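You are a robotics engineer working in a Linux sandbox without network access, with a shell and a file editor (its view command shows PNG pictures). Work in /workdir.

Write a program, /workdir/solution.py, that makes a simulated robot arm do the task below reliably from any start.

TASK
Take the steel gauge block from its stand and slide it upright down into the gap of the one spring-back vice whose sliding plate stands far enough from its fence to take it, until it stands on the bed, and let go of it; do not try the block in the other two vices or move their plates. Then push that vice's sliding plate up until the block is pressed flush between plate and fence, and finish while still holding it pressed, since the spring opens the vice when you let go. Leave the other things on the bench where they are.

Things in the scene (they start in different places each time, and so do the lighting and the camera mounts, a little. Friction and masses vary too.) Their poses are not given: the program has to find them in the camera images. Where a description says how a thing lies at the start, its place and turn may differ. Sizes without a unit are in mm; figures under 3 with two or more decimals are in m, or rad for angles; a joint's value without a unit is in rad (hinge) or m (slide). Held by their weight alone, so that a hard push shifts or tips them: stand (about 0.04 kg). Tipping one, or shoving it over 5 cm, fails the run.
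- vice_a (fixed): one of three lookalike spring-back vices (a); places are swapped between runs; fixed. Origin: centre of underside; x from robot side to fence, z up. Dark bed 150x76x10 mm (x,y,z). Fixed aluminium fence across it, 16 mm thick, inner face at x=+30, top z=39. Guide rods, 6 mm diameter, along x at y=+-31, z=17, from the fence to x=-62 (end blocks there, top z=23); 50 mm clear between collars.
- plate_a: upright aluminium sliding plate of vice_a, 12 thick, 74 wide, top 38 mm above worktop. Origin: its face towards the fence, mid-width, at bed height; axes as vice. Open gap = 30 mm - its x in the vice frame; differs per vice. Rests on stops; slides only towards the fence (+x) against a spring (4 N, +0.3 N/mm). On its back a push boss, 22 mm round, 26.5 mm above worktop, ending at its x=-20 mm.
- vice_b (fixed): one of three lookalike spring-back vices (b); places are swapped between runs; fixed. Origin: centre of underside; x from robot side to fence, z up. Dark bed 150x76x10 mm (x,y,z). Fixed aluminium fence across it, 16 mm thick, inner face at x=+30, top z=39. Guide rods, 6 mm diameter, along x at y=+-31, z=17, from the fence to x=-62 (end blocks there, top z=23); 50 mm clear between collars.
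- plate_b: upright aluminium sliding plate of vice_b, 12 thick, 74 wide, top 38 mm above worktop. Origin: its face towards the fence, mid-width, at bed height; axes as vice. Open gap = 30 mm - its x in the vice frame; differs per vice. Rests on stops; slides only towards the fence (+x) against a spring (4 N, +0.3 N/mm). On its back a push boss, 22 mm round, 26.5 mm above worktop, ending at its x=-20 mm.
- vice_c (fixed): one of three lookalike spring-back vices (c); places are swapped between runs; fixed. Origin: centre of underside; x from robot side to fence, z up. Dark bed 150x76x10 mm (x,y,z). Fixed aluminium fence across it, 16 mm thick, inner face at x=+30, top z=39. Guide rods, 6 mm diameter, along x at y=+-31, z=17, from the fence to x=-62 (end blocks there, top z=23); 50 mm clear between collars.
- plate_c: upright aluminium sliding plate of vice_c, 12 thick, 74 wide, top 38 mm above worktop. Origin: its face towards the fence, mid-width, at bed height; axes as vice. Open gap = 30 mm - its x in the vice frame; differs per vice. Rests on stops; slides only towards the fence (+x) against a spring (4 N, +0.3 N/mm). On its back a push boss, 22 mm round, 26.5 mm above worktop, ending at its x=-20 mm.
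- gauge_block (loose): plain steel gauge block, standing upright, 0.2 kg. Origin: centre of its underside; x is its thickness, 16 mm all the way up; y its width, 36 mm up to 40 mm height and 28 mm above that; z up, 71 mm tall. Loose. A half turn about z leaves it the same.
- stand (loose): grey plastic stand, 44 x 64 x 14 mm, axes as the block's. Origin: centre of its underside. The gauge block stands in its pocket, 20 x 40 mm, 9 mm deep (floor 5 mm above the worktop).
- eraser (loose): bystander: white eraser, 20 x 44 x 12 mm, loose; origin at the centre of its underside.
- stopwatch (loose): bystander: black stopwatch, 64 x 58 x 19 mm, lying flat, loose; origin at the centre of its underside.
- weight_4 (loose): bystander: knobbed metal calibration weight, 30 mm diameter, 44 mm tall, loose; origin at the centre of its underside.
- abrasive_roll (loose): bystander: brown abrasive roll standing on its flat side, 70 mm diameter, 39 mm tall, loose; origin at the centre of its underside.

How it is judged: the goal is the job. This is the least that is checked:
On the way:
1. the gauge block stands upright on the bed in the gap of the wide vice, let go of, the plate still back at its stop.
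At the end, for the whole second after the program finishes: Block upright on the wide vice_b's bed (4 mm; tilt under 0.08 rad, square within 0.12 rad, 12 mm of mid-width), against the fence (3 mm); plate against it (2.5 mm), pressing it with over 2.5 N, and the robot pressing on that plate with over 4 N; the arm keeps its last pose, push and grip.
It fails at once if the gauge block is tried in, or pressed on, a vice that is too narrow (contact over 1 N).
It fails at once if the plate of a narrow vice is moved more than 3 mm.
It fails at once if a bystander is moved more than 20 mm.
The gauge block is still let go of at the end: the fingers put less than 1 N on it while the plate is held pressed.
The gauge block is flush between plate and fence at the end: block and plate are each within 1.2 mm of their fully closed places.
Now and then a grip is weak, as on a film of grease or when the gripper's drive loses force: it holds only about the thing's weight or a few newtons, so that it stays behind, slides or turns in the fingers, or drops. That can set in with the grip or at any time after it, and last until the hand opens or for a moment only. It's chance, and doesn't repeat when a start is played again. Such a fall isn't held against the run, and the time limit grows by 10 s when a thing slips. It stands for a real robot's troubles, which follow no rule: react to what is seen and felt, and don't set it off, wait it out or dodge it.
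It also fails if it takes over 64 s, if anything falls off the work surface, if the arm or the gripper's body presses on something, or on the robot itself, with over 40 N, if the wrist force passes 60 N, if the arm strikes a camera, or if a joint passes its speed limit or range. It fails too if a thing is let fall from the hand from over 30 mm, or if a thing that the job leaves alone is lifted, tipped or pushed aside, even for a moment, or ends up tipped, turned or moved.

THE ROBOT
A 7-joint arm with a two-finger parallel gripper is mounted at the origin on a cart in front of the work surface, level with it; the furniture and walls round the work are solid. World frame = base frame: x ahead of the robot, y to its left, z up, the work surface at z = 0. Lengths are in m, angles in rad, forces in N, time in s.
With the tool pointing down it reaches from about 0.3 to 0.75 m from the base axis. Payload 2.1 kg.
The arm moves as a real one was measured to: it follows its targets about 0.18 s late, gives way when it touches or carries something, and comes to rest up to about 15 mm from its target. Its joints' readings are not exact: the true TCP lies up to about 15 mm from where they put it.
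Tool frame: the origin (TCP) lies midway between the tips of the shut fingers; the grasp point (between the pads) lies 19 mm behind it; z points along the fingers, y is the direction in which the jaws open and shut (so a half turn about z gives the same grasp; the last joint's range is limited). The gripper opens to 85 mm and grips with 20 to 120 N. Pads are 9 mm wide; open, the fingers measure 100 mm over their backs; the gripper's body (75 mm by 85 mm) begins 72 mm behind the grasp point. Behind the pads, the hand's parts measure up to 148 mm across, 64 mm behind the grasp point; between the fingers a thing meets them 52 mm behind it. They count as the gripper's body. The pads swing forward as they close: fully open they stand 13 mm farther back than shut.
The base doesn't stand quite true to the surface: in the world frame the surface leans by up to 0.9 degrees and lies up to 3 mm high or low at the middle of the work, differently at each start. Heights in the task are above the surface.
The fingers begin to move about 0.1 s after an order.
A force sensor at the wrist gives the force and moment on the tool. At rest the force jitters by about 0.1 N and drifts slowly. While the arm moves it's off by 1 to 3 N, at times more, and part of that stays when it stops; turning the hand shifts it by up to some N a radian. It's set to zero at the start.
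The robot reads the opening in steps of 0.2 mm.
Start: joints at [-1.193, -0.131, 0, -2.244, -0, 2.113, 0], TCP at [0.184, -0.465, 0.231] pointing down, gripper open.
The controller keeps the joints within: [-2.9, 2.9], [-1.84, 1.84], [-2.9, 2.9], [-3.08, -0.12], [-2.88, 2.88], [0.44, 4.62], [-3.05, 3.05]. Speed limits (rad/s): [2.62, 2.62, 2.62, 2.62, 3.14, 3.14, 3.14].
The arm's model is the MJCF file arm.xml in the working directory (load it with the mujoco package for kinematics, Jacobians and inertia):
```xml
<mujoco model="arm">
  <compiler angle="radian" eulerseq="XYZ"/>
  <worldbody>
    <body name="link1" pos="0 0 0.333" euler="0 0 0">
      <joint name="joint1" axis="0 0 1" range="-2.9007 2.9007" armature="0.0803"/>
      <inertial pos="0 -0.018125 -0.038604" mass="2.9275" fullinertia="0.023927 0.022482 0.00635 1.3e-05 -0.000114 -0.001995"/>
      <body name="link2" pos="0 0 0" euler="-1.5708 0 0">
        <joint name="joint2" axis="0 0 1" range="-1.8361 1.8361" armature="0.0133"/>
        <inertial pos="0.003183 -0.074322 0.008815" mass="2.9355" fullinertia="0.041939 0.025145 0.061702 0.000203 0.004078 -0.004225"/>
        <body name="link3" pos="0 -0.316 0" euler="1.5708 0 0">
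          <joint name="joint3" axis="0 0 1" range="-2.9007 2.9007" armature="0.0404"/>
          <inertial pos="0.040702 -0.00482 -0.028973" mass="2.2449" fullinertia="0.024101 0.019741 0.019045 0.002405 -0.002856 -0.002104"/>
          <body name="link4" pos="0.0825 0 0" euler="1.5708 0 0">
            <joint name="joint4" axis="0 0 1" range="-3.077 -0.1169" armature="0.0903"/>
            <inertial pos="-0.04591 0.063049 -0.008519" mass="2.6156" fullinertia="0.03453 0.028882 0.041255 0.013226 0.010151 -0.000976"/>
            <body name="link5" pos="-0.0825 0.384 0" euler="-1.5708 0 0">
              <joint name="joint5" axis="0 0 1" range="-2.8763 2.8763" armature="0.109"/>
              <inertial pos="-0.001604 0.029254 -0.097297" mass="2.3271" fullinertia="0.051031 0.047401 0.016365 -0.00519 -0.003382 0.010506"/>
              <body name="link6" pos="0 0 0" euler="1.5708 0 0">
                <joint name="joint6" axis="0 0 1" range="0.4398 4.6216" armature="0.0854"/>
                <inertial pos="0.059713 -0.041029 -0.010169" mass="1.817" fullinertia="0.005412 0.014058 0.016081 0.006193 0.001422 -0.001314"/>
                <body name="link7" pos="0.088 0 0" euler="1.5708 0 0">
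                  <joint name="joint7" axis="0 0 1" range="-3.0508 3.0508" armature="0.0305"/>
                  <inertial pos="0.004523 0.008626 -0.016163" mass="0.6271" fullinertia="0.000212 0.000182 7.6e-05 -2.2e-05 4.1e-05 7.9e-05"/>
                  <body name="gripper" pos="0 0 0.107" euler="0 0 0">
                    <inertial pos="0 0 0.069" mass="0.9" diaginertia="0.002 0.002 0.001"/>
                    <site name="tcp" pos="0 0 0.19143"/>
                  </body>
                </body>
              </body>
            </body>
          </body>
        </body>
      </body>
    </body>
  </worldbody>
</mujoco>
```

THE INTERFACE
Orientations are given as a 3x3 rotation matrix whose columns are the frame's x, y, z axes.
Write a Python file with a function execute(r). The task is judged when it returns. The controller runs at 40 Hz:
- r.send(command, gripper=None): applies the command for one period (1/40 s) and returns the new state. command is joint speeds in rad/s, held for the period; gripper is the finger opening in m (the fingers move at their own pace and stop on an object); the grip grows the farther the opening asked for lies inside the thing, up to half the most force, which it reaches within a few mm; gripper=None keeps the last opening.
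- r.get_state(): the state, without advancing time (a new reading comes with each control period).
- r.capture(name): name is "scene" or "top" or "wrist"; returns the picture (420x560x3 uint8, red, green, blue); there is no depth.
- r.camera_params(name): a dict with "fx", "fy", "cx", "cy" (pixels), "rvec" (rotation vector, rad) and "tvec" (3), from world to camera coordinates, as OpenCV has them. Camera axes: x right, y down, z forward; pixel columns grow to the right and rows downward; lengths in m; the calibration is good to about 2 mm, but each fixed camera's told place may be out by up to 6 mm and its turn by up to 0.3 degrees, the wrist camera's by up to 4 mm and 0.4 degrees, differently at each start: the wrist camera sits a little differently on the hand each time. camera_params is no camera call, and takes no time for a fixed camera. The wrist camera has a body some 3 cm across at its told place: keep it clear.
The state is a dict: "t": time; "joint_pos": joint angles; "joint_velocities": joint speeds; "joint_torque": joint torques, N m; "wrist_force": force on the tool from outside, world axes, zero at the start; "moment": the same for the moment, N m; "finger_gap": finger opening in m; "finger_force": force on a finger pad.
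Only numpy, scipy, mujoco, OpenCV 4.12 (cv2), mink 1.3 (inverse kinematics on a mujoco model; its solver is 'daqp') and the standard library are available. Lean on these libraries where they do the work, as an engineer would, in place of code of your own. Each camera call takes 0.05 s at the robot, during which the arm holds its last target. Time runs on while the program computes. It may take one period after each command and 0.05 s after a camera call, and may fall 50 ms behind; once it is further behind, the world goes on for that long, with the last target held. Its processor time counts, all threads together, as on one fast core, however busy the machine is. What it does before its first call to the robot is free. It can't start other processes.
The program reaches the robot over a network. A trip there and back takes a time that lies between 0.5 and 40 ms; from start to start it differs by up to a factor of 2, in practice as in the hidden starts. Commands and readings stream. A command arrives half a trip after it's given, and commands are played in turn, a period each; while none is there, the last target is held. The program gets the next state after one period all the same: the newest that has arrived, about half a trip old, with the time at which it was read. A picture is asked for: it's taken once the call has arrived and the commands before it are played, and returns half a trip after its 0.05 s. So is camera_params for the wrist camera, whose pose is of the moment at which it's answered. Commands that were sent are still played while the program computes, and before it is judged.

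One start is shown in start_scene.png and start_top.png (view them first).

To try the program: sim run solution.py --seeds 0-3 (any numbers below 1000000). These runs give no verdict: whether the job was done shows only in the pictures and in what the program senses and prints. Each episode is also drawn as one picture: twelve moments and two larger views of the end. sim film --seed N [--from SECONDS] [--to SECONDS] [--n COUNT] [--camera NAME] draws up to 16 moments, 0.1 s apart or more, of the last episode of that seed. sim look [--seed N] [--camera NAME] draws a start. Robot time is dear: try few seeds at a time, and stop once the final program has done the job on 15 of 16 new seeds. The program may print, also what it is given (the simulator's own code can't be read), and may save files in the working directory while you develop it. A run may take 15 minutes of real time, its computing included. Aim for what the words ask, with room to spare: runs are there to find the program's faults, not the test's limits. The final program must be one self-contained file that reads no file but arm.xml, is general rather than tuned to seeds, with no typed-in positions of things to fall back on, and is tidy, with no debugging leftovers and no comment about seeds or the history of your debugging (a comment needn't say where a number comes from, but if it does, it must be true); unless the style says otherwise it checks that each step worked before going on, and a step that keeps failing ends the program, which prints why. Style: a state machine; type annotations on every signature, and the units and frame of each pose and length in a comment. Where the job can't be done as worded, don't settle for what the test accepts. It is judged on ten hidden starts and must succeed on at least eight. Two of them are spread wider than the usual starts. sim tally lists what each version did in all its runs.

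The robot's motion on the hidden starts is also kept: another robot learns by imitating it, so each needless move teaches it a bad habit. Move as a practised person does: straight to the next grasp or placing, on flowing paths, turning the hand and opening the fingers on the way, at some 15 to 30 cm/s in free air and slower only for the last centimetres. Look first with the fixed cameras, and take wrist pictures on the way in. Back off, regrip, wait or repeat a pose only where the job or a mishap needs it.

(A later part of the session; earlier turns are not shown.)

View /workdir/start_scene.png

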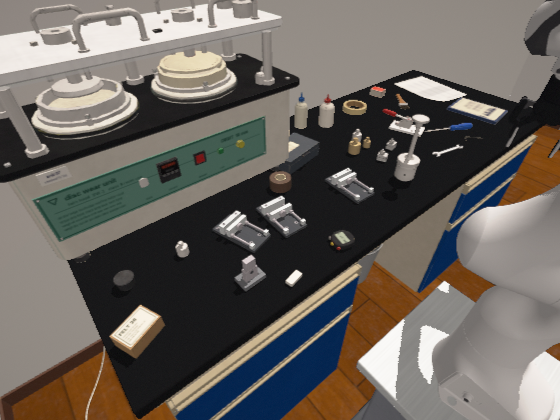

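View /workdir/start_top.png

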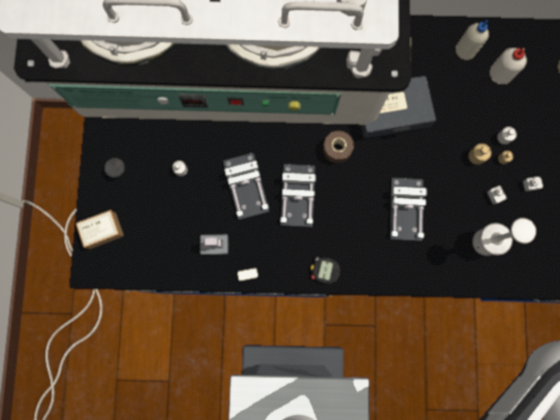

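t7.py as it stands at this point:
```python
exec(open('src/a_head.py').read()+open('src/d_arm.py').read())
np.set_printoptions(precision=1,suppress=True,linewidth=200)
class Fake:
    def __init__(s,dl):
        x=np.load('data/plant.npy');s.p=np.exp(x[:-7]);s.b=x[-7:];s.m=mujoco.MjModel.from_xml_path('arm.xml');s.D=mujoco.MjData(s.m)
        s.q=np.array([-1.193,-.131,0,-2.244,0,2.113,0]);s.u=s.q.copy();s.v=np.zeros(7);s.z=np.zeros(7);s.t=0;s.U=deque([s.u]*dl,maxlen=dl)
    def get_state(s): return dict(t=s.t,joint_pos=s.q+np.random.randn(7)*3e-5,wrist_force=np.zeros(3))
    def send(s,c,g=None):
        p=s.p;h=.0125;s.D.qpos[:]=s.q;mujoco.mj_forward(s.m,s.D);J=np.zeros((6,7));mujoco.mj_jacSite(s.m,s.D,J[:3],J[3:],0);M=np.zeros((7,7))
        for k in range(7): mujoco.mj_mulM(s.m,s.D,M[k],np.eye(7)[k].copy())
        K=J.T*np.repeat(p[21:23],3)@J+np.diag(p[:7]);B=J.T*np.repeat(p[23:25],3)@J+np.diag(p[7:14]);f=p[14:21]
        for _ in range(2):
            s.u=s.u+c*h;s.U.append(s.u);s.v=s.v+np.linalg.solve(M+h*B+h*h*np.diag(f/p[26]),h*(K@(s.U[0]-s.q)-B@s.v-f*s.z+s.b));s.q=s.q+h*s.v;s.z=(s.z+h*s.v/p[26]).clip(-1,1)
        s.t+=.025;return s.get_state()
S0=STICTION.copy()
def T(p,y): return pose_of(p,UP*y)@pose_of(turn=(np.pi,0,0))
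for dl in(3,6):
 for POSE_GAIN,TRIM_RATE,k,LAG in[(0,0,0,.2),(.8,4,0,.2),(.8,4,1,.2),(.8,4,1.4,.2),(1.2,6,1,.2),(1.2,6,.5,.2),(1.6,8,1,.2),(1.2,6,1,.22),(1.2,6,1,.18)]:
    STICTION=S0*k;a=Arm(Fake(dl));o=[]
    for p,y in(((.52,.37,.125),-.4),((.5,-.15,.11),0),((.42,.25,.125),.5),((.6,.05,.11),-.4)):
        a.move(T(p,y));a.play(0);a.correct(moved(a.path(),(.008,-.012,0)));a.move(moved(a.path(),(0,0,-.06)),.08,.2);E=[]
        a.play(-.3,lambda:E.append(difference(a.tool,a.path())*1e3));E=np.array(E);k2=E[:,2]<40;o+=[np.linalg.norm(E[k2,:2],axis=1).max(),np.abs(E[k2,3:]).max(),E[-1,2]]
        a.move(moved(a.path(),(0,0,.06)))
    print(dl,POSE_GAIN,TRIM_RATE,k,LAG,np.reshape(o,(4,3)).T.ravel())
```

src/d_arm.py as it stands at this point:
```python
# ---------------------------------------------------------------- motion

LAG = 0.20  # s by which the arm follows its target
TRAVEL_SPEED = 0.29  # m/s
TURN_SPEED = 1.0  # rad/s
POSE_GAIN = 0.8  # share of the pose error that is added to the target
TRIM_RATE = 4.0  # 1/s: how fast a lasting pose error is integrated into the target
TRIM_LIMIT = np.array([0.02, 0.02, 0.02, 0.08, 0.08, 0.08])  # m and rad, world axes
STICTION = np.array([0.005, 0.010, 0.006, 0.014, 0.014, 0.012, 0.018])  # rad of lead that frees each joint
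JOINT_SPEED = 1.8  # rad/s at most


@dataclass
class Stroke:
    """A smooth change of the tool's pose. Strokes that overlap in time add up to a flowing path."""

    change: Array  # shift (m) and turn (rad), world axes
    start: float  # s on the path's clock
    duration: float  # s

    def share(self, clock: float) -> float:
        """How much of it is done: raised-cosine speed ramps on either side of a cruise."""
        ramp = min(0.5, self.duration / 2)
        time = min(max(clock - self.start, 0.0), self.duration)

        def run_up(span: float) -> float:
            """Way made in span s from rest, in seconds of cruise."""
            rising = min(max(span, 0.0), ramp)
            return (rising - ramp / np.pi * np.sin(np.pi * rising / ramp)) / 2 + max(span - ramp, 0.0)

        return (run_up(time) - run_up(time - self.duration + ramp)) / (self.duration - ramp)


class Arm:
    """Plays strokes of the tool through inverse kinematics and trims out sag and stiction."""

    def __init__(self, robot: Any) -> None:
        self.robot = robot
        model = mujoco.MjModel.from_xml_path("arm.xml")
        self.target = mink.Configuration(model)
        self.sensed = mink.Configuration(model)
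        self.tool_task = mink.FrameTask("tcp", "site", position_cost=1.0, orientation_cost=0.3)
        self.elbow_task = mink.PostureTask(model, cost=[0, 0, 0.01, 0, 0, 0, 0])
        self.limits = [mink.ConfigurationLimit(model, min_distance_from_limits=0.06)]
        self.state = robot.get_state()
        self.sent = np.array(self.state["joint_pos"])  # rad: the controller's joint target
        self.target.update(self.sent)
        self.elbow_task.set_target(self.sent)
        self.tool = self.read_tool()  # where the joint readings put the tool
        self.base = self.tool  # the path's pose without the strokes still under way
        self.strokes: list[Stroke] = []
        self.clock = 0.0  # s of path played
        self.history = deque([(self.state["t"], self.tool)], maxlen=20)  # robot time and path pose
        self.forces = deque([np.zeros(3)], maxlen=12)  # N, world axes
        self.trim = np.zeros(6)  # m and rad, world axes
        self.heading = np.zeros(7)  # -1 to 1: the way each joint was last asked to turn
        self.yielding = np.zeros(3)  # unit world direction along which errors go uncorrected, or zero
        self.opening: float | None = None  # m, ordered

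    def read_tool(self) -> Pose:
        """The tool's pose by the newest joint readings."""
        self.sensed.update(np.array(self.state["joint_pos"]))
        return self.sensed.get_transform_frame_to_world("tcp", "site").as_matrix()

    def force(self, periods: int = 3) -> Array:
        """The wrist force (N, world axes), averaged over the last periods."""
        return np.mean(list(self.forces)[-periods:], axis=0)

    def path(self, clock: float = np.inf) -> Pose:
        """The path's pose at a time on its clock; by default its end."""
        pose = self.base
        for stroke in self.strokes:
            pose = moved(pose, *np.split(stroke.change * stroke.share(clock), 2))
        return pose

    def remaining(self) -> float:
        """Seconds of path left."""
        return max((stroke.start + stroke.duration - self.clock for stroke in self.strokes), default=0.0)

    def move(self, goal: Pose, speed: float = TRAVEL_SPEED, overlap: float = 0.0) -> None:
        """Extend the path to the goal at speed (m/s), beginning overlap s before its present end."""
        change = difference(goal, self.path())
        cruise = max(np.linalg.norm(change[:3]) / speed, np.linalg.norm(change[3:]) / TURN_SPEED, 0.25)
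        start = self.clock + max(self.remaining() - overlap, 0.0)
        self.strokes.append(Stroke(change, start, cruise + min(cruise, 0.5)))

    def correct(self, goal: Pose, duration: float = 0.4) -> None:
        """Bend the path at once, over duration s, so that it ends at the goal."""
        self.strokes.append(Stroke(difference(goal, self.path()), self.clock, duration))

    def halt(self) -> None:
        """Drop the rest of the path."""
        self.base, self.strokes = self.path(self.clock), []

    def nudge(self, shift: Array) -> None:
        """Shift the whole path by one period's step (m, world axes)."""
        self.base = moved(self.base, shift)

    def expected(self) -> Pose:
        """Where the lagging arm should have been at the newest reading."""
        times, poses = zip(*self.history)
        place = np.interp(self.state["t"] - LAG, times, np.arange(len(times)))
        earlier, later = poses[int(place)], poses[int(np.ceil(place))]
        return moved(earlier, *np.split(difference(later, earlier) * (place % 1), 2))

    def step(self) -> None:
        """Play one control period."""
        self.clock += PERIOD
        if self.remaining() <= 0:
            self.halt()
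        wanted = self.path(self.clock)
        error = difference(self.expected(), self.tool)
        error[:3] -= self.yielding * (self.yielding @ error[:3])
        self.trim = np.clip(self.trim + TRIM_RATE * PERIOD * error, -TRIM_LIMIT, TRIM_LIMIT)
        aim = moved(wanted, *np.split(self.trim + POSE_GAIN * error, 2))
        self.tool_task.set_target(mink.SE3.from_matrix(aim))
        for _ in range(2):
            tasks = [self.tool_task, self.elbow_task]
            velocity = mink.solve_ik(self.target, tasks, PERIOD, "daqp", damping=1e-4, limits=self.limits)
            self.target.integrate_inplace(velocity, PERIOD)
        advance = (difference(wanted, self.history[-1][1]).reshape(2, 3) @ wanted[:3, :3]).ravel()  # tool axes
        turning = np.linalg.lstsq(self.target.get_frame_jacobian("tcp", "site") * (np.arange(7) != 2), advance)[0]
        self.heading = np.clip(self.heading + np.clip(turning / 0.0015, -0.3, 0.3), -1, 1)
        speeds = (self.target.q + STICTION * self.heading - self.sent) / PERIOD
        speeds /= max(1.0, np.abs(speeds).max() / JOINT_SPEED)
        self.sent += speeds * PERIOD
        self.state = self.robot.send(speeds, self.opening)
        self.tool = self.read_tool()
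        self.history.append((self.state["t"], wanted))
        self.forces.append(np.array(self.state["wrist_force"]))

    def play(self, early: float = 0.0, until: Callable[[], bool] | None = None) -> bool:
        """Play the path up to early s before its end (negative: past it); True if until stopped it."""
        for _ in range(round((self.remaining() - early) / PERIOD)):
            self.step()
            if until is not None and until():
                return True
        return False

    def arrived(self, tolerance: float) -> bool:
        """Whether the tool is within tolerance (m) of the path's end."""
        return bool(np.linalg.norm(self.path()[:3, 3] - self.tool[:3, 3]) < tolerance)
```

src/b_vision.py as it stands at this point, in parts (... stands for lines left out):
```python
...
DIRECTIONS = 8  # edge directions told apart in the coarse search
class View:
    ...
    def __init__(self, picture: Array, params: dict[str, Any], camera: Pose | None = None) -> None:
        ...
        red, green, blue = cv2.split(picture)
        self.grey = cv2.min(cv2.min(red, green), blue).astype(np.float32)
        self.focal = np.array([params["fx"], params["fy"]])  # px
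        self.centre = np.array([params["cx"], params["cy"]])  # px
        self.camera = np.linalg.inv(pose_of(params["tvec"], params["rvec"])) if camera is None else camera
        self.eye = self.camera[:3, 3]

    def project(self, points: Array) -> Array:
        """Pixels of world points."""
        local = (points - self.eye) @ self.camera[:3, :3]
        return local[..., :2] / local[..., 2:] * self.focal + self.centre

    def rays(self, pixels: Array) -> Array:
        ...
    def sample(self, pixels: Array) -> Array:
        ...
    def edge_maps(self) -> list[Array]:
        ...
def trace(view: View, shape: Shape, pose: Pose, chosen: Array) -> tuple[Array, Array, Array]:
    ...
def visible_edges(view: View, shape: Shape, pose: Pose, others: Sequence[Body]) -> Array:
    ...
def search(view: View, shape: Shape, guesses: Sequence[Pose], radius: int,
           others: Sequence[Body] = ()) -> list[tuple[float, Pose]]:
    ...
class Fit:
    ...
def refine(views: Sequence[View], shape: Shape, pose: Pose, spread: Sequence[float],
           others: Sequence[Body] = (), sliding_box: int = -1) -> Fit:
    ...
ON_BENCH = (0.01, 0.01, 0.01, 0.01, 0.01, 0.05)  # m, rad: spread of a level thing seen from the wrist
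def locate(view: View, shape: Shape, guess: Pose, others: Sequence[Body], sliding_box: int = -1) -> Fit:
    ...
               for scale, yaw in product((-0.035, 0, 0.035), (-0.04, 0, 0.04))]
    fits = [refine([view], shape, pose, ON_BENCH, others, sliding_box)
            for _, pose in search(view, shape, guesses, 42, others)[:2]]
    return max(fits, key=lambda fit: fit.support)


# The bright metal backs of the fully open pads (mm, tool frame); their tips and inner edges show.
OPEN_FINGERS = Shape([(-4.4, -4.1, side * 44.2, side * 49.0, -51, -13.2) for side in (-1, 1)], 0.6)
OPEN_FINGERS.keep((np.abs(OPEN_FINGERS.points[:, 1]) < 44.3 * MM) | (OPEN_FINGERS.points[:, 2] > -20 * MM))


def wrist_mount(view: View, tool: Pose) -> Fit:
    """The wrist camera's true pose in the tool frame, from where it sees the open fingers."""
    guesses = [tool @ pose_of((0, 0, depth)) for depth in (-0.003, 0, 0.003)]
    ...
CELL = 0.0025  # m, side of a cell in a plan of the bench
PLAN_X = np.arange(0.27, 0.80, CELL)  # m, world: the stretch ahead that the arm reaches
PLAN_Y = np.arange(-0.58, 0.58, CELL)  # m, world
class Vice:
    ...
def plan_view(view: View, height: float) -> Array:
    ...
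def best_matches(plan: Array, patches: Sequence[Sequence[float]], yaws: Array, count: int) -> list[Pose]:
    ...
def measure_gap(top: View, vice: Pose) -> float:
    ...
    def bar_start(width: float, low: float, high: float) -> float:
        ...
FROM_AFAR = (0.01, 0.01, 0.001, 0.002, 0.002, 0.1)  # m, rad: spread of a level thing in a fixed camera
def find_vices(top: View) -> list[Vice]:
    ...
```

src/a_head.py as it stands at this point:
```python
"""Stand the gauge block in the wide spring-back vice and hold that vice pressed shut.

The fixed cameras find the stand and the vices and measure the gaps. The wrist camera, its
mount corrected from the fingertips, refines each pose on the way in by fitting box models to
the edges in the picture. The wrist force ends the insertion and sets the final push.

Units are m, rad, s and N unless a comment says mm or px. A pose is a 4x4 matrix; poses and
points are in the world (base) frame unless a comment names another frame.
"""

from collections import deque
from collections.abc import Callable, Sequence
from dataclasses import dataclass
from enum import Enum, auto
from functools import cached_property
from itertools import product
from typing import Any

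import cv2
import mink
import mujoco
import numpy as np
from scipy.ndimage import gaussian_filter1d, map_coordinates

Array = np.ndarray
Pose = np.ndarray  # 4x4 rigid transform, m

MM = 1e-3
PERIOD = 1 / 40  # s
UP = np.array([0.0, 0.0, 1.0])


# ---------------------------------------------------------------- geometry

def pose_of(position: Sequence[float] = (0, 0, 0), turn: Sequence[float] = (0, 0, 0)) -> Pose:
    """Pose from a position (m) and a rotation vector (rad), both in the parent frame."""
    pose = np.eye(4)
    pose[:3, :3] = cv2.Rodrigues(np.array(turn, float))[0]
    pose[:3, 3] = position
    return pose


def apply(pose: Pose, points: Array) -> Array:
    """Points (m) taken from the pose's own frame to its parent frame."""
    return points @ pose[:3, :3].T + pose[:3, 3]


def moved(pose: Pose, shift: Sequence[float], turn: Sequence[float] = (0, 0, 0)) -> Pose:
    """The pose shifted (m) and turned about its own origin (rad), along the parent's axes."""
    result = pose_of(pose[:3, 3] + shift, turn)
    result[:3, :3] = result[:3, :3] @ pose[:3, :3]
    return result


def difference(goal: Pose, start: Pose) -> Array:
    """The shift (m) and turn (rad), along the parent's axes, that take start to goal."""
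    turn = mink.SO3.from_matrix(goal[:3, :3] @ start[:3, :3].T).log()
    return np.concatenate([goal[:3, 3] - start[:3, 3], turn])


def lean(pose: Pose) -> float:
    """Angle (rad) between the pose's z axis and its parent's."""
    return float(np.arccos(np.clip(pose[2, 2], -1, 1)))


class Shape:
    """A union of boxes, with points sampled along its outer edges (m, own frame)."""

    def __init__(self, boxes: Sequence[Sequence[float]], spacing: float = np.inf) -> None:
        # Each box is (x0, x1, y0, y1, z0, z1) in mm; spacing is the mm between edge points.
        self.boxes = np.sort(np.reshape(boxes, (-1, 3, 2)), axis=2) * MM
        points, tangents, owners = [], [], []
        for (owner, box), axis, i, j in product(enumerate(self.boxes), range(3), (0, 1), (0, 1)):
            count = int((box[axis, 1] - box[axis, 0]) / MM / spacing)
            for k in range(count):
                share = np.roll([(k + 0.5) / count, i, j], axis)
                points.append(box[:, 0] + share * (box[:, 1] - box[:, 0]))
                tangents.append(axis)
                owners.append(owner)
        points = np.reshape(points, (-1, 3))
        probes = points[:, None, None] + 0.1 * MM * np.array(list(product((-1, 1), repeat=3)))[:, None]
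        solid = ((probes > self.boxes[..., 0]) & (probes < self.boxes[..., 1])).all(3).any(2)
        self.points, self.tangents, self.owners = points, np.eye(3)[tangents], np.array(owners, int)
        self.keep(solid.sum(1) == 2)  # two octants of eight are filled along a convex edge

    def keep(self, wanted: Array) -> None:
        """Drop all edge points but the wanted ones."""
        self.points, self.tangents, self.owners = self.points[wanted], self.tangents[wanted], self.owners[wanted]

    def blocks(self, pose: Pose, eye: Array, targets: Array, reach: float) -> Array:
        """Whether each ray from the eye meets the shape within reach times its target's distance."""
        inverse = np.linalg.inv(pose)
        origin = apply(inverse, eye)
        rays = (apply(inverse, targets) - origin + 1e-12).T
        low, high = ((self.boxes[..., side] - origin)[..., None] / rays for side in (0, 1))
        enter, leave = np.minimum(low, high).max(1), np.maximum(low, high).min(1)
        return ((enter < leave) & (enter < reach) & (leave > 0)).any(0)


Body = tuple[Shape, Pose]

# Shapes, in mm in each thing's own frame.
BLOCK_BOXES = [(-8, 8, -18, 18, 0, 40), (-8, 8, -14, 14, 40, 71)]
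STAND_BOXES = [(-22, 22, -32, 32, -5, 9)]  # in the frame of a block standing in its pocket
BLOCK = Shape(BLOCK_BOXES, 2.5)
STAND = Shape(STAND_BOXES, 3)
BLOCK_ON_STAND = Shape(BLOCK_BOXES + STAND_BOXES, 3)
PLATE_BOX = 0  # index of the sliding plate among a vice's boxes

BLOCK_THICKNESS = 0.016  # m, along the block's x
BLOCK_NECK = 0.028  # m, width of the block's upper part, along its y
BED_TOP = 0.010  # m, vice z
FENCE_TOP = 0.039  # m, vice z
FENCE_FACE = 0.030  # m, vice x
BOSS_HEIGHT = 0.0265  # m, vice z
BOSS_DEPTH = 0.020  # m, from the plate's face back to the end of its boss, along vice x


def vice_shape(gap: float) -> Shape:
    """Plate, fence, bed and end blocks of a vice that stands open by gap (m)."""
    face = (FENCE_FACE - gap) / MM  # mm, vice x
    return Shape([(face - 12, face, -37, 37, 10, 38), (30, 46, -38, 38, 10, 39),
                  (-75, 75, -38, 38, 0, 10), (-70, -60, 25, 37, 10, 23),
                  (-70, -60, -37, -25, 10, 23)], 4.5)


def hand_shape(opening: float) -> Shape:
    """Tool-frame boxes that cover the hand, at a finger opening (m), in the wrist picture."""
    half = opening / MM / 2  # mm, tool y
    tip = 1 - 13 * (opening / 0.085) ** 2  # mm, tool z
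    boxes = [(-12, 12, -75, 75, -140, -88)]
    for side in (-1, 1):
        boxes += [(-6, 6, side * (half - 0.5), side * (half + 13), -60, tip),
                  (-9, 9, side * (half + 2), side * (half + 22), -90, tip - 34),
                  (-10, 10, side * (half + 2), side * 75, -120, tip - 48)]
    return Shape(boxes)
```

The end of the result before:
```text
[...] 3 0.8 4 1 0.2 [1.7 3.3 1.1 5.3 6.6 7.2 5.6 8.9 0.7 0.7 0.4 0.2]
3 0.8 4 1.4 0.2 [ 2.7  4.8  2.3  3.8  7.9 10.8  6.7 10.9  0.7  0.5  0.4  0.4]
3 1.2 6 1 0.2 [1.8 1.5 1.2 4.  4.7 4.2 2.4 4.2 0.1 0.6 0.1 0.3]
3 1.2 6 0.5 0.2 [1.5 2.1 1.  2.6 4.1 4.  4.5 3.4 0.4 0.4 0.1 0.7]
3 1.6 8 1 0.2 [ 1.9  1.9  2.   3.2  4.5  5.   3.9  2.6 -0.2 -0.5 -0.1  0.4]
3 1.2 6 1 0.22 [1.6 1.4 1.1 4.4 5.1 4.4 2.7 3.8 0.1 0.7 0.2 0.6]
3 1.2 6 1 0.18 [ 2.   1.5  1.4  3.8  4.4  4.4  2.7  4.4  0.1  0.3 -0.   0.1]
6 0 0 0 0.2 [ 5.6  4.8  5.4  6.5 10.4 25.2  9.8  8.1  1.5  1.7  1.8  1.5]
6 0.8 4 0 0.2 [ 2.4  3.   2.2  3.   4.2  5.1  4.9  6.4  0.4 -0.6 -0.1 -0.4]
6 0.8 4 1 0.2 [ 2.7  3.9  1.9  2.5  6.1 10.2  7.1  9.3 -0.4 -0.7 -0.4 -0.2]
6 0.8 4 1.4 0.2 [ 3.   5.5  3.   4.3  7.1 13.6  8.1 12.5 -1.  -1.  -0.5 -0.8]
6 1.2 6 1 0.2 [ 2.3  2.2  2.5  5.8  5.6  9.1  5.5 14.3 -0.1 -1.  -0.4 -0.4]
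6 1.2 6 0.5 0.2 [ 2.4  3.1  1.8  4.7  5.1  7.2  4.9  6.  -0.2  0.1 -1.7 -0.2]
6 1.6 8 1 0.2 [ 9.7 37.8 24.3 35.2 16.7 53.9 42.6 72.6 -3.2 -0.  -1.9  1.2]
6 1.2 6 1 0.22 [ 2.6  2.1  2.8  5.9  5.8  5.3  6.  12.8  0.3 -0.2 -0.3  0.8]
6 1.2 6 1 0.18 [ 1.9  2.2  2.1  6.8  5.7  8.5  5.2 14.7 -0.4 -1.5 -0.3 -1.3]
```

```bash
cd /workdir; sed -i 's/side \* 44.2, side \* 49.0/side * 44.6, side * 49.5/; s/< 44.3 \* MM/< 44.7 * MM/' src/b_vision.py
python - <<'E'
p='src/d_arm.py';s=open(p).read()
a=s.index("LAG = ");b=s.index("@dataclass")
s=s[:a]+'''TRAVEL_SPEED = 0.29  # m/s
TURN_SPEED = 1.0  # rad/s
JOINT_SPEED = 1.8  # rad/s at most
PREVIEW = 0.15  # s of path that is known ahead of the point being commanded
LAG = PREVIEW + 0.03  # s by which the readings follow the path
POSE_GAIN = 0.8  # share of the pose error that is added to the target
TRIM_RATE = 5.0  # 1/s: how fast a lasting pose error is integrated into the target
TRIM_LIMIT = np.array([0.02, 0.02, 0.02, 0.08, 0.08, 0.08])  # m and rad, world axes

# The arm's servo as springs, dampers and dry friction, fitted to logged free motion.
JOINT_STIFFNESS = np.array([37, 45, 36, 24, 44, 60, 24])  # N m/rad
JOINT_DAMPING = np.array([7.7, 9.0, 4.3, 7.2, 5.2, 7.7, 3.9])  # N m s/rad
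JOINT_FRICTION = np.array([0.5, 1.2, 0.8, 1.1, 1.3, 1.1, 1.0])  # N m
TOOL_STIFFNESS = np.repeat([340, 22], 3)  # N/m and N m/rad
TOOL_DAMPING = np.repeat([35, 3.1], 3)  # N s/m and N m s/rad


'''+s[b:]
s=s.replace('deque([(self.state["t"], self.tool)], maxlen=20)  # robot time and path pose','deque([(self.state["t"], self.target.q)], maxlen=20)  # s and rad: the path\'s joints')
s=s.replace("        self.sensed = mink.Configuration(model)\n","        self.probe = mink.Configuration(model)\n")
s=s.replace('''    def read_tool(self) -> Pose:
        """The tool's pose by the newest joint readings."""
        self.sensed.update(np.array(self.state["joint_pos"]))
        return self.sensed.get''','''    def tool_at(self, joints: Array) -> Pose:
        """The tool's pose at these joint angles (rad)."""
        self.probe.update(np.array(joints))
        return self.probe.get''').replace("self.read_tool()",'self.tool_at(self.state["joint_pos"])')
a=s.index("    def expected");b=s.index("    def play")
s=s[:a]+'''    def planned(self, time: float) -> Array:
        """The path's joint angles (rad) at a recent robot time (s)."""
        times, joints = zip(*self.history)
        return np.array([np.interp(time, times, angles) for angles in np.transpose(joints)])

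    def feedforward(self, time: float, jacobian: Array) -> Array:
        """The joint target (rad) that makes the servo follow the path through this time (s)."""
        before, now, after = (self.planned(time + k * PREVIEW) for k in (-1, 0, 1))
        turning = self.planned(time + 3 * PERIOD) - self.planned(time + 2 * PERIOD)
        self.heading = np.clip(self.heading + np.clip(turning / 0.0005, -0.35, 0.35), -1, 1)
        stiffness = np.diag(JOINT_STIFFNESS) + jacobian.T * TOOL_STIFFNESS @ jacobian
        damping = np.diag(JOINT_DAMPING) + jacobian.T * TOOL_DAMPING @ jacobian
        torque = (self.target.get_inertia_matrix() @ (after - 2 * now + before) / PREVIEW ** 2
                  + damping @ (after - before) / (2 * PREVIEW) + JOINT_FRICTION * self.heading)
        return now + np.linalg.solve(stiffness, torque)

    def feedback(self, jacobian: Array) -> Array:
        """The change of joint target (rad) that works off the tool's error."""
        error = difference(self.tool_at(self.planned(self.state["t"] - LAG)), self.tool)
        error[:3] -= self.yielding * (self.yielding @ error[:3])
        self.trim = np.clip(self.trim + TRIM_RATE * PERIOD * error, -TRIM_LIMIT, TRIM_LIMIT)
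        return np.linalg.lstsq(jacobian, self.trim + POSE_GAIN * error, rcond=0.02)[0]

    def step(self) -> None:
        """Play one control period."""
        self.clock += PERIOD
        if self.remaining() <= 0:
            self.halt()
        wanted = self.path(self.clock)
        self.tool_task.set_target(mink.SE3.from_matrix(wanted))
        for _ in range(2):
            velocity = mink.solve_ik(self.target, [self.tool_task, self.elbow_task], PERIOD, "daqp",
                                     damping=1e-4, limits=self.limits)
            self.target.integrate_inplace(velocity, PERIOD)
        time = max(self.state["t"], self.history[-1][0]) + PERIOD
        self.history.append((time, self.target.q))
        jacobian = np.kron(np.eye(2), wanted[:3, :3]) @ self.target.get_frame_jacobian("tcp", "site")
        speeds = (self.feedforward(time - PREVIEW, jacobian) + self.feedback(jacobian) - self.sent) / PERIOD
        speeds /= max(1.0, np.abs(speeds).max() / JOINT_SPEED)
        self.sent += speeds * PERIOD
        self.state = self.robot.send(speeds, self.opening)
        self.tool = self.tool_at(self.state["joint_pos"])
        self.forces.append(np.array(self.state["wrist_force"]))

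'''+s[b:]
open(p,'w').write(s)
s=open('t7.py').read()
s=s.replace("S0=STICTION.copy()","S0=JOINT_FRICTION.copy()").replace("STICTION=S0*k","JOINT_FRICTION=S0*k").replace("s.b=x[-7:];","s.p*=1+np.random.RandomState(dl).uniform(-1,1,27)*np.r_[[.08]*14,[.3]*7,[.08]*6];s.b=x[-7:];")
a=s.index("in[(0,0,0");b=s.index("]:",a)
s=s[:a]+"in[(0,0,1,.18),(.8,5,0,.18),(.8,5,.7,.18),(.8,5,1,.18),(.8,3,1,.18),(.5,3,1,.18),(1.2,4,1,.18),(1.2,6,.8,.18)"+s[b:]
open('t7.py','w').write(s.replace("in(3,6)","in(2,3,4,6)"))
E
python t7.py
```

```text
2 0 0 1 0.18 [ 1.1  0.6  0.8  0.6  7.8  7.2  6.3  7.7 -2.3 -2.4 -2.4 -2.3]
2 0.8 5 0 0.18 [ 1.2  2.9  3.   2.9  6.2  2.8  4.7  5.  -0.2  0.3  0.1  0. ]
2 0.8 5 0.7 0.18 [ 0.9  1.7  0.8  1.8  2.5  1.   1.4  0.7  0.2  0.3 -0.   0. ]
2 0.8 5 1 0.18 [ 1.2  1.1  0.5  1.   2.6  1.3  3.9  4.4  0.4  0.1 -0.   0.1]
2 0.8 3 1 0.18 [ 1.5  1.   1.2  0.7  2.3  1.8  2.3  3.   0.2  0.  -0.1  0. ]
2 0.5 3 1 0.18 [1.4 0.8 1.2 0.5 2.4 2.1 2.3 3.1 0.3 0.2 0.  0.2]
2 1.2 4 1 0.18 [ 1.3  1.   0.7  0.8  2.3  1.6  3.5  3.6  0.1 -0.1 -0.1 -0. ]
2 1.2 6 0.8 0.18 [ 1.2  1.5  0.6  1.4  2.2  1.1  1.3  2.7 -0.1  0.1 -0.2  0.1]
3 0 0 1 0.18 [ 1.2  1.4  1.3  1.1  4.2  3.   1.6  4.3 -2.7 -2.8 -2.9 -2.6]
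3 0.8 5 0 0.18 [ 1.5  3.   2.8  2.9  4.8  4.2  4.5  5.  -0.6  0.5 -0.2  0.5]
3 0.8 5 0.7 0.18 [ 0.8  1.8  0.5  1.7  1.3  2.2  1.8  3.2 -0.1  0.3 -0.   0.3]
3 0.8 5 1 0.18 [ 1.1  1.1  0.6  1.   5.4  3.3  5.7  7.7 -0.1  0.2  0.1  0.4]
3 0.8 3 1 0.18 [1.7 1.1 0.8 0.7 5.6 3.5 4.5 5.9 0.2 0.2 0.  0.3]
3 0.5 3 1 0.18 [1.6 0.7 0.7 0.6 6.4 3.6 5.9 6.7 0.6 0.3 0.3 0.4]
3 1.2 4 1 0.18 [ 1.4  1.3  0.6  0.9  5.   3.8  4.2  5.5 -0.1  0.  -0.   0.1]
3 1.2 6 0.8 0.18 [ 1.4  1.7  0.9  1.5  2.2  3.4  3.5  4.5 -0.2  0.1 -0.2  0.1]
4 0 0 1 0.18 [ 0.6  1.   0.8  0.7  4.7  5.2  5.1  4.7 -2.1 -2.2 -2.2 -2.1]
4 0.8 5 0 0.18 [ 0.8  2.9  2.3  3.   3.6  8.1  4.6  9.3 -0.5 -0.4 -0.3 -0.2]
4 0.8 5 0.7 0.18 [ 1.9  1.8  0.6  1.8  3.3  3.   3.   5.4 -0.1  0.2 -0.4 -0.2]
4 0.8 5 1 0.18 [ 1.7  1.2  1.   1.   4.1  4.1  6.7  6.6 -0.2 -0.2 -0.3 -0.1]
4 0.8 3 1 0.18 [ 1.8  0.7  1.   0.8  6.9  3.1  5.3  9.  -0.1 -0.3 -0.4 -0.1]
4 0.5 3 1 0.18 [ 1.9  0.4  0.9  0.8  7.3  3.   6.9 10.8  0.  -0.2 -0.4 -0.2]
4 1.2 4 1 0.18 [ 1.7  1.1  0.9  1.   5.1  3.8  4.1  8.7 -0.6 -0.4 -0.6 -0.3]
4 1.2 6 0.8 0.18 [ 1.8  1.9  1.3  1.6  3.7  3.9  3.9  8.2 -1.  -0.3 -0.7 -0.2]
6 0 0 1 0.18 [ 0.4  0.7  0.5  0.5  1.7  1.6  1.8  1.6 -1.5 -1.6 -1.7 -1.5]
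6 0.8 5 0 0.18 [ 3.9  3.3  1.4  2.7  5.4  8.8  3.6  4.6 -0.  -1.4 -0.3 -1.3]
6 0.8 5 0.7 0.18 [ 3.1  2.3  1.4  1.   4.4  2.7  5.9  5.8 -0.7 -0.4 -0.9 -1. ]
6 0.8 5 1 0.18 [ 2.7  1.5  2.1  1.9  4.4  1.7 11.5  7.4 -0.8 -0.8 -1.  -0.8]
6 0.8 3 1 0.18 [ 2.6  1.2  1.2  0.8  5.4  1.2 10.6  5.3 -0.6 -1.1 -1.1 -1. ]
6 0.5 3 1 0.18 [ 3.4  1.   1.6  1.5  5.5  1.9 11.5  7.3 -1.9 -1.3 -1.7 -1.1]
6 1.2 4 1 0.18 [ 1.8  1.6  2.   1.1  4.7  1.6  8.2  6.8 -1.3 -1.1 -0.7 -1.3]
6 1.2 6 0.8 0.18 [ 1.7  2.8  3.1  3.2  4.2  2.5  6.7 12.6 -2.  -1.1 -0.5 -1.6]
```

```bash
cd /workdir; python - <<'E'
p='src/d_arm.py';s=open(p).read()
s=s.replace("TRIM_RATE = 5.0","TRIM_RATE = 4.0")
s=s.replace("        self.trim = np.clip(self.trim + TRIM_RATE * PERIOD * error, -TRIM_LIMIT, TRIM_LIMIT)",
'''        speed = np.linalg.norm(jacobian[:3] @ self.state["joint_velocities"])  # m/s
        rate = TRIM_RATE / (1 + (speed / 0.1) ** 2)  # errors at speed pass by themselves
        self.trim = np.clip(self.trim + rate * PERIOD * error, -TRIM_LIMIT, TRIM_LIMIT)''')
s=s.replace("JOINT_FRICTION * self.heading","0.9 * JOINT_FRICTION * self.heading")
open(p,'w').write(s)
E
cat > src/c_find.py <<'E'
def find_block_on_stand(top: View, scene: View, vices: Sequence[Vice]) -> Fit:
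    """The block in its stand: the stand-sized patch whose edges suit both fixed cameras best."""
    plan = plan_view(top, 0.014)
    plan = np.minimum(plan, np.median(plan) + 5)  # grey counts as much as white
    patches = [(-31, 31, -41, 41, 0), (-22, 22, -32, 32, 1)]
    fits = []
    for guess in best_matches(plan, patches, np.arange(-np.pi / 2, np.pi / 2, 0.13), 16):
        if all(np.any(np.abs((np.linalg.inv(vice.pose) @ guess)[:2, 3]) > (0.08, 0.045)) for vice in vices):
            above = refine([top], BLOCK_ON_STAND, moved(guess, UP * 0.005), FROM_AFAR)
            aslant = refine([scene], BLOCK_ON_STAND, search(scene, BLOCK_ON_STAND, [above.pose], 10)[0][1], FROM_AFAR)
            fits.append(Fit(above.pose, (above.support + aslant.support) / 2, 0.0))
    print("stand support", sorted([round(f.support, 2) for f in fits])[::-1][:4])  #DBG
    return max(fits, key=lambda fit: fit.support, default=Fit(np.eye(4), 0.0, 0.0))


def find_block_in_hand(view: View, held: Pose) -> Fit:
    """The gripped block's pose, from the last one known. The view and both poses are in the tool frame."""
    fingers = [(hand_shape(BLOCK_NECK + 0.002), np.eye(4))]
    spread = (0.002, 0.0007, 0.003, 0.005, 0.03, 0.02)
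    return refine([view], BLOCK, held, spread, fingers)


E
cat > src/e_job.py <<'E'
# ---------------------------------------------------------------- the job

GRIP_HEIGHT = 0.045  # m, block z of the fingertips: just above the shoulders
APPROACH_OPENING = 0.056  # m
GRIP_OPENING = 0.016  # m: far enough inside the block for the full grip
RELEASE_OPENING = 0.046  # m
CARRY_HEIGHT = 0.070  # m from the bench to the carried block's underside
PUSH_TILT = 0.2  # rad that the hand leans back from the block while it pushes
PRESS_FORCE = 10.0  # N on top of the spring's force
MAX_TRIES = 4  # visits of any one state


def hand_at(position: Sequence[float], tilt: float = 0.0) -> Pose:
    """Tool pose in a thing's frame: jaws along its y, fingers down and tilted (rad) towards its +x."""
    return pose_of(position, (0, -tilt, 0)) @ pose_of(turn=(np.pi, 0, 0))


class State(Enum):
    """The steps of the job."""

    SURVEY = auto()
    APPROACH = auto()
    GRASP = auto()
    LIFT = auto()
    CARRY = auto()
    INSERT = auto()
    RELEASE = auto()
    REACH_BOSS = auto()
    PRESS = auto()
    FIND_BLOCK = auto()
    DONE = auto()


class JobFailed(Exception):
    """The job cannot go on; the message says why."""


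class Job:
    """The state machine. Each state has a method of its name that returns the next state."""

    def __init__(self, robot: Any) -> None:
        self.robot = robot
        self.arm = Arm(robot)
        self.lens = robot.camera_params("wrist")
        self.mount: Pose  # the wrist camera, tool frame
        self.vice: Vice  # the wide one
        self.vice_shape: Shape
        self.block: Pose  # where it was last seen out of the hand
        self.stand: Pose | None  # frame of a block in its pocket; None once the block stands elsewhere
        self.held: Pose  # the gripped block, tool frame

    def run(self) -> None:
        """Go through the states until the job is done or one of them keeps failing."""
        state, visits = State.SURVEY, dict.fromkeys(State, 0)
        while state is not State.DONE:
            visits[state] += 1
            if visits[state] > MAX_TRIES:
                raise JobFailed(f"step {state.name} was tried {MAX_TRIES} times")
            print(f"[{self.arm.state['t']:.2f}] {state.name}")  #DBG
            state = getattr(self, state.name.lower())()

    def mishap(self, what: str, remedy: State) -> State:
        """Report what went wrong and pass on the state that deals with it."""
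        print(f"{self.arm.state['t']:.1f} s: {what}")
        return remedy

    def look(self) -> tuple[View, Body]:
        """A wrist picture, and the hand as it stood when the picture was taken."""
        before = self.arm.state
        picture = self.robot.capture("wrist")
        after = self.arm.state = self.robot.get_state()
        share = np.clip(1 - 0.05 / max(after["t"] - before["t"], 0.05), 0, 1)  # taken 0.05 s before `after`
        tool = self.arm.tool_at((1 - share) * np.array(before["joint_pos"]) + share * np.array(after["joint_pos"]))
        self.arm.tool = self.arm.tool_at(after["joint_pos"])
        return View(picture, self.lens, tool @ self.mount), (hand_shape(before["finger_gap"]), tool)

    def hand_is_empty(self) -> bool:
        """Whether the fingers have closed past the block's width."""
        return self.arm.state["finger_gap"] < BLOCK_NECK - 0.005

    def sight_block(self) -> bool:
        """Update the standing block's pose from a wrist picture; False if it is not there."""
        view, hand = self.look()
        if self.stand is None:
            fit = locate(view, BLOCK, self.block, [hand])
        else:
            self.stand = locate(view, BLOCK_ON_STAND, self.stand, [hand]).pose
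            fit = refine([view], BLOCK, self.stand, (0.002, 0.002, 0.0003, 0.003, 0.003, 0.03),
                         [hand, (STAND, self.stand)])
        print("  block", P(fit.pose), round(fit.support, 2))  #DBG
        DRAW(view, BLOCK, fit.pose, [hand])  #DBG
        if fit.support > 0.6:
            self.block = fit.pose
        return fit.support > 0.6

    def sight_held(self, view: View) -> None:
        """Update the block's pose in the fingers from a wrist picture."""
        fit = find_block_in_hand(view.seen_from(self.mount), self.held)
        print("  held", P(fit.pose @ hand_at((0, 0, 0))), round(fit.support, 2))  #DBG
        DRAW(view.seen_from(self.mount), BLOCK, fit.pose, [(hand_shape(0.03), np.eye(4))])  #DBG
        if fit.support > 0.6:
            self.held = fit.pose

    def sight_vice(self) -> bool:
        """Update the poses of the vice and the held block from one picture; False if the vice is not seen."""
        view, hand = self.look()
        self.sight_held(view)
        fit = locate(view, self.vice_shape, self.vice.pose, [hand, (BLOCK, hand[1] @ self.held)], PLATE_BOX)
        print("  vice", P(fit.pose), round(fit.support, 2), round(fit.slide * 1e3, 1), "block in vice", P(np.linalg.inv(fit.pose) @ hand[1] @ self.held))  #DBG
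        DRAW(view, self.vice_shape, fit.pose, [hand, (BLOCK, hand[1] @ self.held)])  #DBG
        if fit.support > 0.5:
            self.vice.pose = fit.pose
        return fit.support > 0.5

    def over_gap(self, height: float) -> Pose:
        """The tool pose that holds the block upright over the gap's middle, its underside at this vice z (m)."""
        return self.vice.pose @ pose_of((FENCE_FACE - self.vice.gap / 2, 0, height)) @ np.linalg.inv(self.held)

    def survey(self) -> State:
        """Find the wide vice and the block with the fixed cameras, and correct the wrist camera's mount."""
        top, scene = (View(self.robot.capture(name), self.robot.camera_params(name)) for name in ("top", "scene"))
        mount = wrist_mount(View(self.robot.capture("wrist"), self.lens), self.arm.tool)
        vices = find_vices(top)
        block = find_block_on_stand(top, scene, vices)
        print("  ", [(P(v.pose), round(v.gap * 1e3, 1)) for v in vices], P(block.pose), mount.support)  #DBG
        if mount.support < 0.6:
            raise JobFailed("the wrist camera does not show the fingers")
        if not vices or vices[0].gap < BLOCK_THICKNESS + 0.002:
            raise JobFailed("no vice with a wide enough gap was seen")
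        if block.support < 0.4:
            raise JobFailed("the block on its stand was not seen")
        self.mount, self.vice, self.block, self.stand = mount.pose, vices[0], block.pose, block.pose
        self.vice_shape = vice_shape(self.vice.gap)
        return State.APPROACH

    def approach(self) -> State:
        """Travel to above the block, and take a first wrist picture on arriving."""
        self.arm.opening = APPROACH_OPENING
        self.arm.move(self.block @ hand_at((0, 0, GRIP_HEIGHT + 0.09)))
        self.arm.move(moved(self.arm.path(), -UP * 0.03), overlap=0.35)
        self.arm.play(early=0.2)
        if not self.sight_block():
            return self.mishap("the block is not where it was expected", State.FIND_BLOCK)
        return State.GRASP

    def grasp(self) -> State:
        """Come down round the block's neck, looking once more on the way, and grip it."""
        arm, grip = self.arm, hand_at((0, 0, GRIP_HEIGHT))
        arm.correct(self.block @ moved(grip, UP * 0.05))
        arm.move(self.block @ grip, speed=0.07, overlap=0.4)
        arm.play(early=0.7)
        if self.sight_block():
            arm.correct(self.block @ grip)
        arm.play()
        arm.play(early=-0.6, until=lambda: arm.arrived(0.003))
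        arm.opening = GRIP_OPENING
        arm.play(early=-0.8, until=lambda: arm.state["finger_gap"] < BLOCK_NECK + 0.001)
        arm.play(early=-0.1)
        held = np.linalg.inv(arm.tool) @ self.block
        print("  gripped", P(held @ hand_at((0, 0, 0))), arm.state["finger_gap"], arm.state["finger_force"], arm.force())  #DBG
        if abs(arm.state["finger_gap"] - BLOCK_NECK) > 0.003:
            return self.mishap("the fingers did not close on the block's neck", State.FIND_BLOCK)
        self.held = squared_in_jaws(held)
        return State.LIFT

    def lift(self) -> State:
        """Draw the block straight up and see that it comes along."""
        self.arm.move(moved(self.arm.path(), UP * CARRY_HEIGHT), speed=0.2)
        self.arm.play(early=0.3)
        return State.CARRY

    def carry(self) -> State:
        """Carry the block to above the wide vice, and sight the gap on arriving."""
        self.arm.move(self.over_gap(CARRY_HEIGHT), overlap=0.3)
        if self.arm.play(until=self.hand_is_empty):
            return self.mishap("the block slipped out of the fingers", State.FIND_BLOCK)
        if not self.sight_vice():
            return self.mishap("the vice was not recognised from above", State.CARRY)
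        return State.INSERT

    def insert(self) -> State:
        """Line the block up over the gap and slide it down until the bed is felt."""
        arm, mouth = self.arm, FENCE_TOP + 0.012  # m, vice z
        arm.correct(self.over_gap(mouth), 0.55)
        arm.play(early=-0.05)
        self.sight_vice()
        arm.correct(self.over_gap(mouth), 0.3)
        arm.move(self.over_gap(BED_TOP + 0.004), speed=0.045, overlap=0.3)
        arm.move(self.over_gap(BED_TOP - 0.012), speed=0.015, overlap=0.5)
        arm.play(early=arm.remaining() - 0.35)
        free = arm.force(8)
        print("  err", P(arm.tool) - P(arm.path()), free)  #DBG
        felt = arm.play(until=lambda: self.hand_is_empty() or (arm.force() - free)[2] > 4.5)
        arm.ease_off()
        self.block = arm.tool @ self.held
        height = (np.linalg.inv(self.vice.pose) @ self.block)[2, 3]
        print("  down", felt, P(np.linalg.inv(self.vice.pose) @ self.block), arm.force() - free)  #DBG
        if self.hand_is_empty():
            return self.mishap("the block slipped out of the fingers", State.FIND_BLOCK)
        if not felt or height > BED_TOP + 0.008:
            arm.move(moved(arm.path(), UP * (CARRY_HEIGHT - height)), speed=0.1)
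            return self.mishap("the block did not come down on the bed", State.CARRY)
        return State.RELEASE

    def release(self) -> State:
        """Let go of the block."""
        arm = self.arm
        arm.opening = RELEASE_OPENING
        if not arm.play(early=-1.0, until=lambda: arm.state["finger_gap"] > BLOCK_NECK + 0.004):
            return self.mishap("the fingers did not open", State.RELEASE)
        return State.REACH_BOSS

    def reach_boss(self) -> State:
        """Swing back over the plate and down behind its boss, checking the block and shutting the fingers."""
        arm = self.arm
        behind = FENCE_FACE - self.vice.gap - BOSS_DEPTH - 0.014  # m, vice x
        arm.move(self.vice.pose @ hand_at((behind, 0, FENCE_TOP + 0.02), PUSH_TILT), speed=0.12)
        arm.move(self.vice.pose @ hand_at((behind, 0, BOSS_HEIGHT - 0.002), PUSH_TILT), speed=0.08, overlap=0.3)
        arm.play(early=0.6)
        view, hand = self.look()
        fit = refine([view], BLOCK, self.block, (0.003, 0.003, 0.001, 0.01, 0.01, 0.03), [hand, (self.vice_shape, self.vice.pose)])
        print("  left", P(np.linalg.inv(self.vice.pose) @ fit.pose), fit.support)  #DBG
        DRAW(view, BLOCK, fit.pose, [])  #DBG
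        arm.opening = 0.0
        arm.play(early=0.1)
        return State.PRESS

    def press(self) -> State:
        """Push the plate up against the block and settle on a steady force."""
        arm, ahead = self.arm, self.vice.pose[:3, 0]
        travel = self.vice.gap - BLOCK_THICKNESS  # m
        wanted = 4 + 300 * travel + PRESS_FORCE  # N
        free = arm.force(12)
        arm.yielding = ahead
        steady, speed = 0, 0.0
        for _ in range(round(6 / PERIOD)):
            push = (free - arm.force()) @ ahead
            speed = np.clip(0.005 * (wanted - push), -0.02, min(0.04, speed + 0.004))  # m/s
            arm.nudge(ahead * speed * PERIOD)
            arm.step()
            steady = steady + 1 if abs(push - wanted) < 1.5 else 0
            if steady * PERIOD > 0.3:
                break
        print("  pressed", P(np.linalg.inv(self.vice.pose) @ arm.tool @ hand_at((0, 0, 0))), arm.force() - free, free)  #DBG
        view, hand = self.look()  #DBG
        DRAW(view, vice_shape(0.016), self.vice.pose, [])  #DBG
        return State.DONE

    def find_block(self) -> State:
        raise JobFailed("lost")


def squared_in_jaws(held: Pose) -> Pose:
    """A block's pose in the tool frame once the jaws have centred and squared it."""
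    pitch = np.arctan2(-held[0, 2], -held[2, 2])
    return hand_at(held[:3, 3] * (1, 0, 1), -pitch)


def execute(r: Any) -> None:
    """Do the job on robot r, or print why it could not be done."""
    cv2.setNumThreads(1)
    try:
        Job(r).run()
    except JobFailed as reason:
        print(f"Stopped: {reason}.")
E
python - <<'E'
p='src/d_arm.py';s=open(p).read()
s=s.replace('''    def nudge(''','''    def ease_off(self) -> None:
        """Stop after coming down on something, and take back the depth that the tool could not follow."""
        self.halt()
        self.correct(moved(self.base, UP * (self.tool[2, 3] - self.base[2, 3])), 0.2)

    def nudge(''')
open(p,'w').write(s)
p='src/b_vision.py';s=open(p).read()
s=s.replace('''    def project(''','''    def seen_from(self, camera: Pose) -> "View":
        """The same picture in another frame, given the camera's pose in that frame."""
        view = copy(self)
        view.camera, view.eye = camera, camera[:3, 3]
        return view

    def project(''')
open(p,'w').write(s)
E
sed -i 's/^from dataclasses/from copy import copy\nfrom dataclasses/' src/a_head.py
cat > dev_tail.txt <<'E'

import pickle,time as _time,traceback,os
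np.set_printoptions(precision=1,suppress=True,linewidth=200,legacy='1.25')
P=lambda T:difference(T,np.eye(4))*1e3
_draws=[]
def DRAW(*a): _draws.append(a)
def _draw(v,sh,p,oth=(),sz=400):
    px=trace(v,sh,p,visible_edges(v,sh,p,oth))[1];al=v.project(apply(p,sh.points));c=(al.max(0)+al.min(0))/2;w=np.ptp(al,axis=0).max()+40;k=sz/w
    o=cv2.warpAffine(np.dstack([v.grey.astype('u1')]*3),np.array([[k,0,sz/2-k*c[0]],[0,k,sz/2-k*c[1]]]),(sz,sz),flags=cv2.INTER_CUBIC)
    for u in px: cv2.circle(o,tuple(np.rint((u-c)*k+sz/2).astype(int).tolist()),1,(0,0,255),-1)
    return o
class _Rec:
    def __init__(s,r): s.r=r;s.log=[];s.pics=[]
    def get_state(s): return s.r.get_state()
    def camera_params(s,n): return s.r.camera_params(n)
    def send(s,c,g=None):
        g=_TAMPER(s,g);st=s.r.send(c,g);s.log.append((np.array(c),g,st));return st
    def capture(s,n):
        s0=s.r.get_state();im=s.r.capture(n);s.pics.append((n,im,s0,s.r.get_state(),None if n=='wrist' else s.r.camera_params(n)));return im
def _TAMPER(s,g): return g
_execute=execute
def execute(r):
    R=_Rec(r);tag=f'{int(_time.time()*1000)%10**8}';print('tag',tag)
    try: _execute(R)
    except Exception: print(traceback.format_exc())
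    finally:
        pickle.dump((R.log,R.pics),open(f'data/run_{tag}.pkl','wb'))
        I=[_draw(*a) for a in _draws];I+=[np.zeros((400,400,3),'u1')]*(-len(I)%5)
        if I: cv2.imwrite(f'data/fit_{tag}.png',np.vstack([np.hstack(I[i:i+5]) for i in range(0,len(I),5)]))
E
cat > build.sh <<'E'
cat src/*.py dev_tail.txt > dev.py; cat src/*.py | grep -v '#DBG' > solution.py
E
sh build.sh; sim run dev.py --seeds 0-1
```

```text
seed 0: ran (16.43 s, 0.37 s of it while the program computed)
  peaks (forces smoothed over 0.04 s; joint_speed as a share of its limit): {'wrist_N': 22.02, 'joint_speed': 0.35}
  printed:
    tag 16068972
    [0.00] SURVEY
    vice support [0.85, 0.82, 0.8, 0.22, 0.21, 0.18, 0.17]
    stand support [0.85, 0.52, 0.44, 0.44]
       [(array([ 523.3, -132.4,   -0. ,   -0. ,    0. ,   87.6]), 24.2), (array([ 577.1,   71.8,    0. ,    0. ,    0. , -513.3]), 11.5), (array([ 597.7, -254.2,   -0.1,    0.1,   -0.2,  -98.9]), 9.2)] [461.2 277.    5.1   0.6  -0.8 183.8] 0.9390243902439024
    [0.00] APPROACH
      block [466.4 271.1  11.6  -4.2 -18.3 203.1] 0.94
    [3.69] GRASP
      block [465.8 272.2  12.   -4.  -23.  204.9] 0.93
      gripped [ 0.2  0.5 44.8 -0.3 -1.4  1.1] 0.025872 61.34099188755954 [-2.8 -1.2 -1. ]
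    [5.39] LIFT
    [5.79] CARRY
      held [ 0.5  0.2 45.3  0.6 -0.6  8.1] 0.97
      vice [ 525.  -141.     4.2  -11.4   11.8   94.7] 0.94 -0.5 block in vice [ 15.9  11.   64.7  13.4 -11.9 -13.1]
    [7.77] INSERT
      held [ 0.6  0.3 45.7  1.7 -1.3  9.1] 0.93
      vice [ 524.7 -140.9    3.9  -15.2   15.9   95.7] 0.9 -0.4 block in vice [16.1  2.9 52.3  7.2 -5.2 -0.3]
      err [ 2.2  0.3 52.   1.7 -2.2 10.5] [-2.5 -1.7 -2.6]
      down True [18.2 -0.   9.2 -0.8 -1.2 -3.4] [-1.2  0.8  5. ]
    [10.24] RELEASE
    [10.42] REACH_BOSS
      left [ 18.2   1.5   8.4   3.4 -13.8   1.1] 0.7297297297297297
    [11.72] PRESS
      pressed [ -10.1   -0.    24.3   -2.9 -206.5    1.5] [-15.5   1.1   7.2] [-2.7 -1.6 -0.2]
seed 1: ran (17.25 s, 0.37 s of it while the program computed)
  peaks (forces smoothed over 0.04 s; joint_speed as a share of its limit): {'wrist_N': 20.83, 'joint_speed': 0.35}
  printed:
    tag 16068972
    [0.00] SURVEY
    vice support [0.98, 0.9, 0.88, 0.23, 0.21, 0.16, 0.11]
    stand support [0.94, 0.44, 0.44, 0.43]
       [(array([ 487.1, -149. ,    0.1,    0.1,    0.1,  -35.3]), 23.8), (array([536.6,  83.4,  -0.1,   0.1,  -0.1, 146.7]), 10.5), (array([558.6, -41.9,  -0.1,  -0. ,   0. ,   5.6]), 9.0)] [ 524.6  368.9    5.     0.7   -0.3 -467.2] 0.9573170731707317
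    [0.00] APPROACH
      block [ 538.5  357.5    6.7   -2.3   -9.2 -447. ] 0.96
    [4.08] GRASP
      block [ 537.6  358.3    7.    -7.6  -10.6 -455.8] 0.89
      gripped [ 1.   0.2 44.1 -0.8 -0.5 -1.6] 0.025872 61.45055699563528 [ 0.5  1.5 -1.8]
    [5.78] LIFT
    [6.17] CARRY
      held [ 0.9  0.  43.7  7.   4.8 -0.7] 0.96
      vice [ 496.3 -164.9    4.    -9.4    1.6  -28.6] 0.92 -0.2 block in vice [ 8.3 19.6 66.3 18.4 -5.  -6. ]
    [8.47] INSERT
      held [ 0.9 -0.1 43.7  9.   4.7 -2.1] 0.97
      vice [ 496.  -165.     3.1  -15.4   12.7  -32.3] 0.94 -0.6 block in vice [ 15.9   4.8  54.2  12.2 -13.7  17.3]
      err [ 1.7  1.2 52.1  3.  -8.2 10.6] [ 0.3  1.7 -2.3]
      down True [18.   0.3  9.4 -1.5  0.  -8.3] [ 0.1 -0.1  4.8]
    [10.65] RELEASE
    [10.82] REACH_BOSS
      left [ 19.2   2.2   8.8   0.8   2.4 -13.1] 0.9090909090909091
    [12.12] PRESS
      pressed [ -10.1    0.2   24.4    3.  -194.3   -0.5] [-17.    0.4   5.2] [1.1 1.7 0.6]
seed 0 drawn, picture: /workdir/pics/film_5_0.png
seed 1 drawn, picture: /workdir/pics/film_5_1.png
2 run
```

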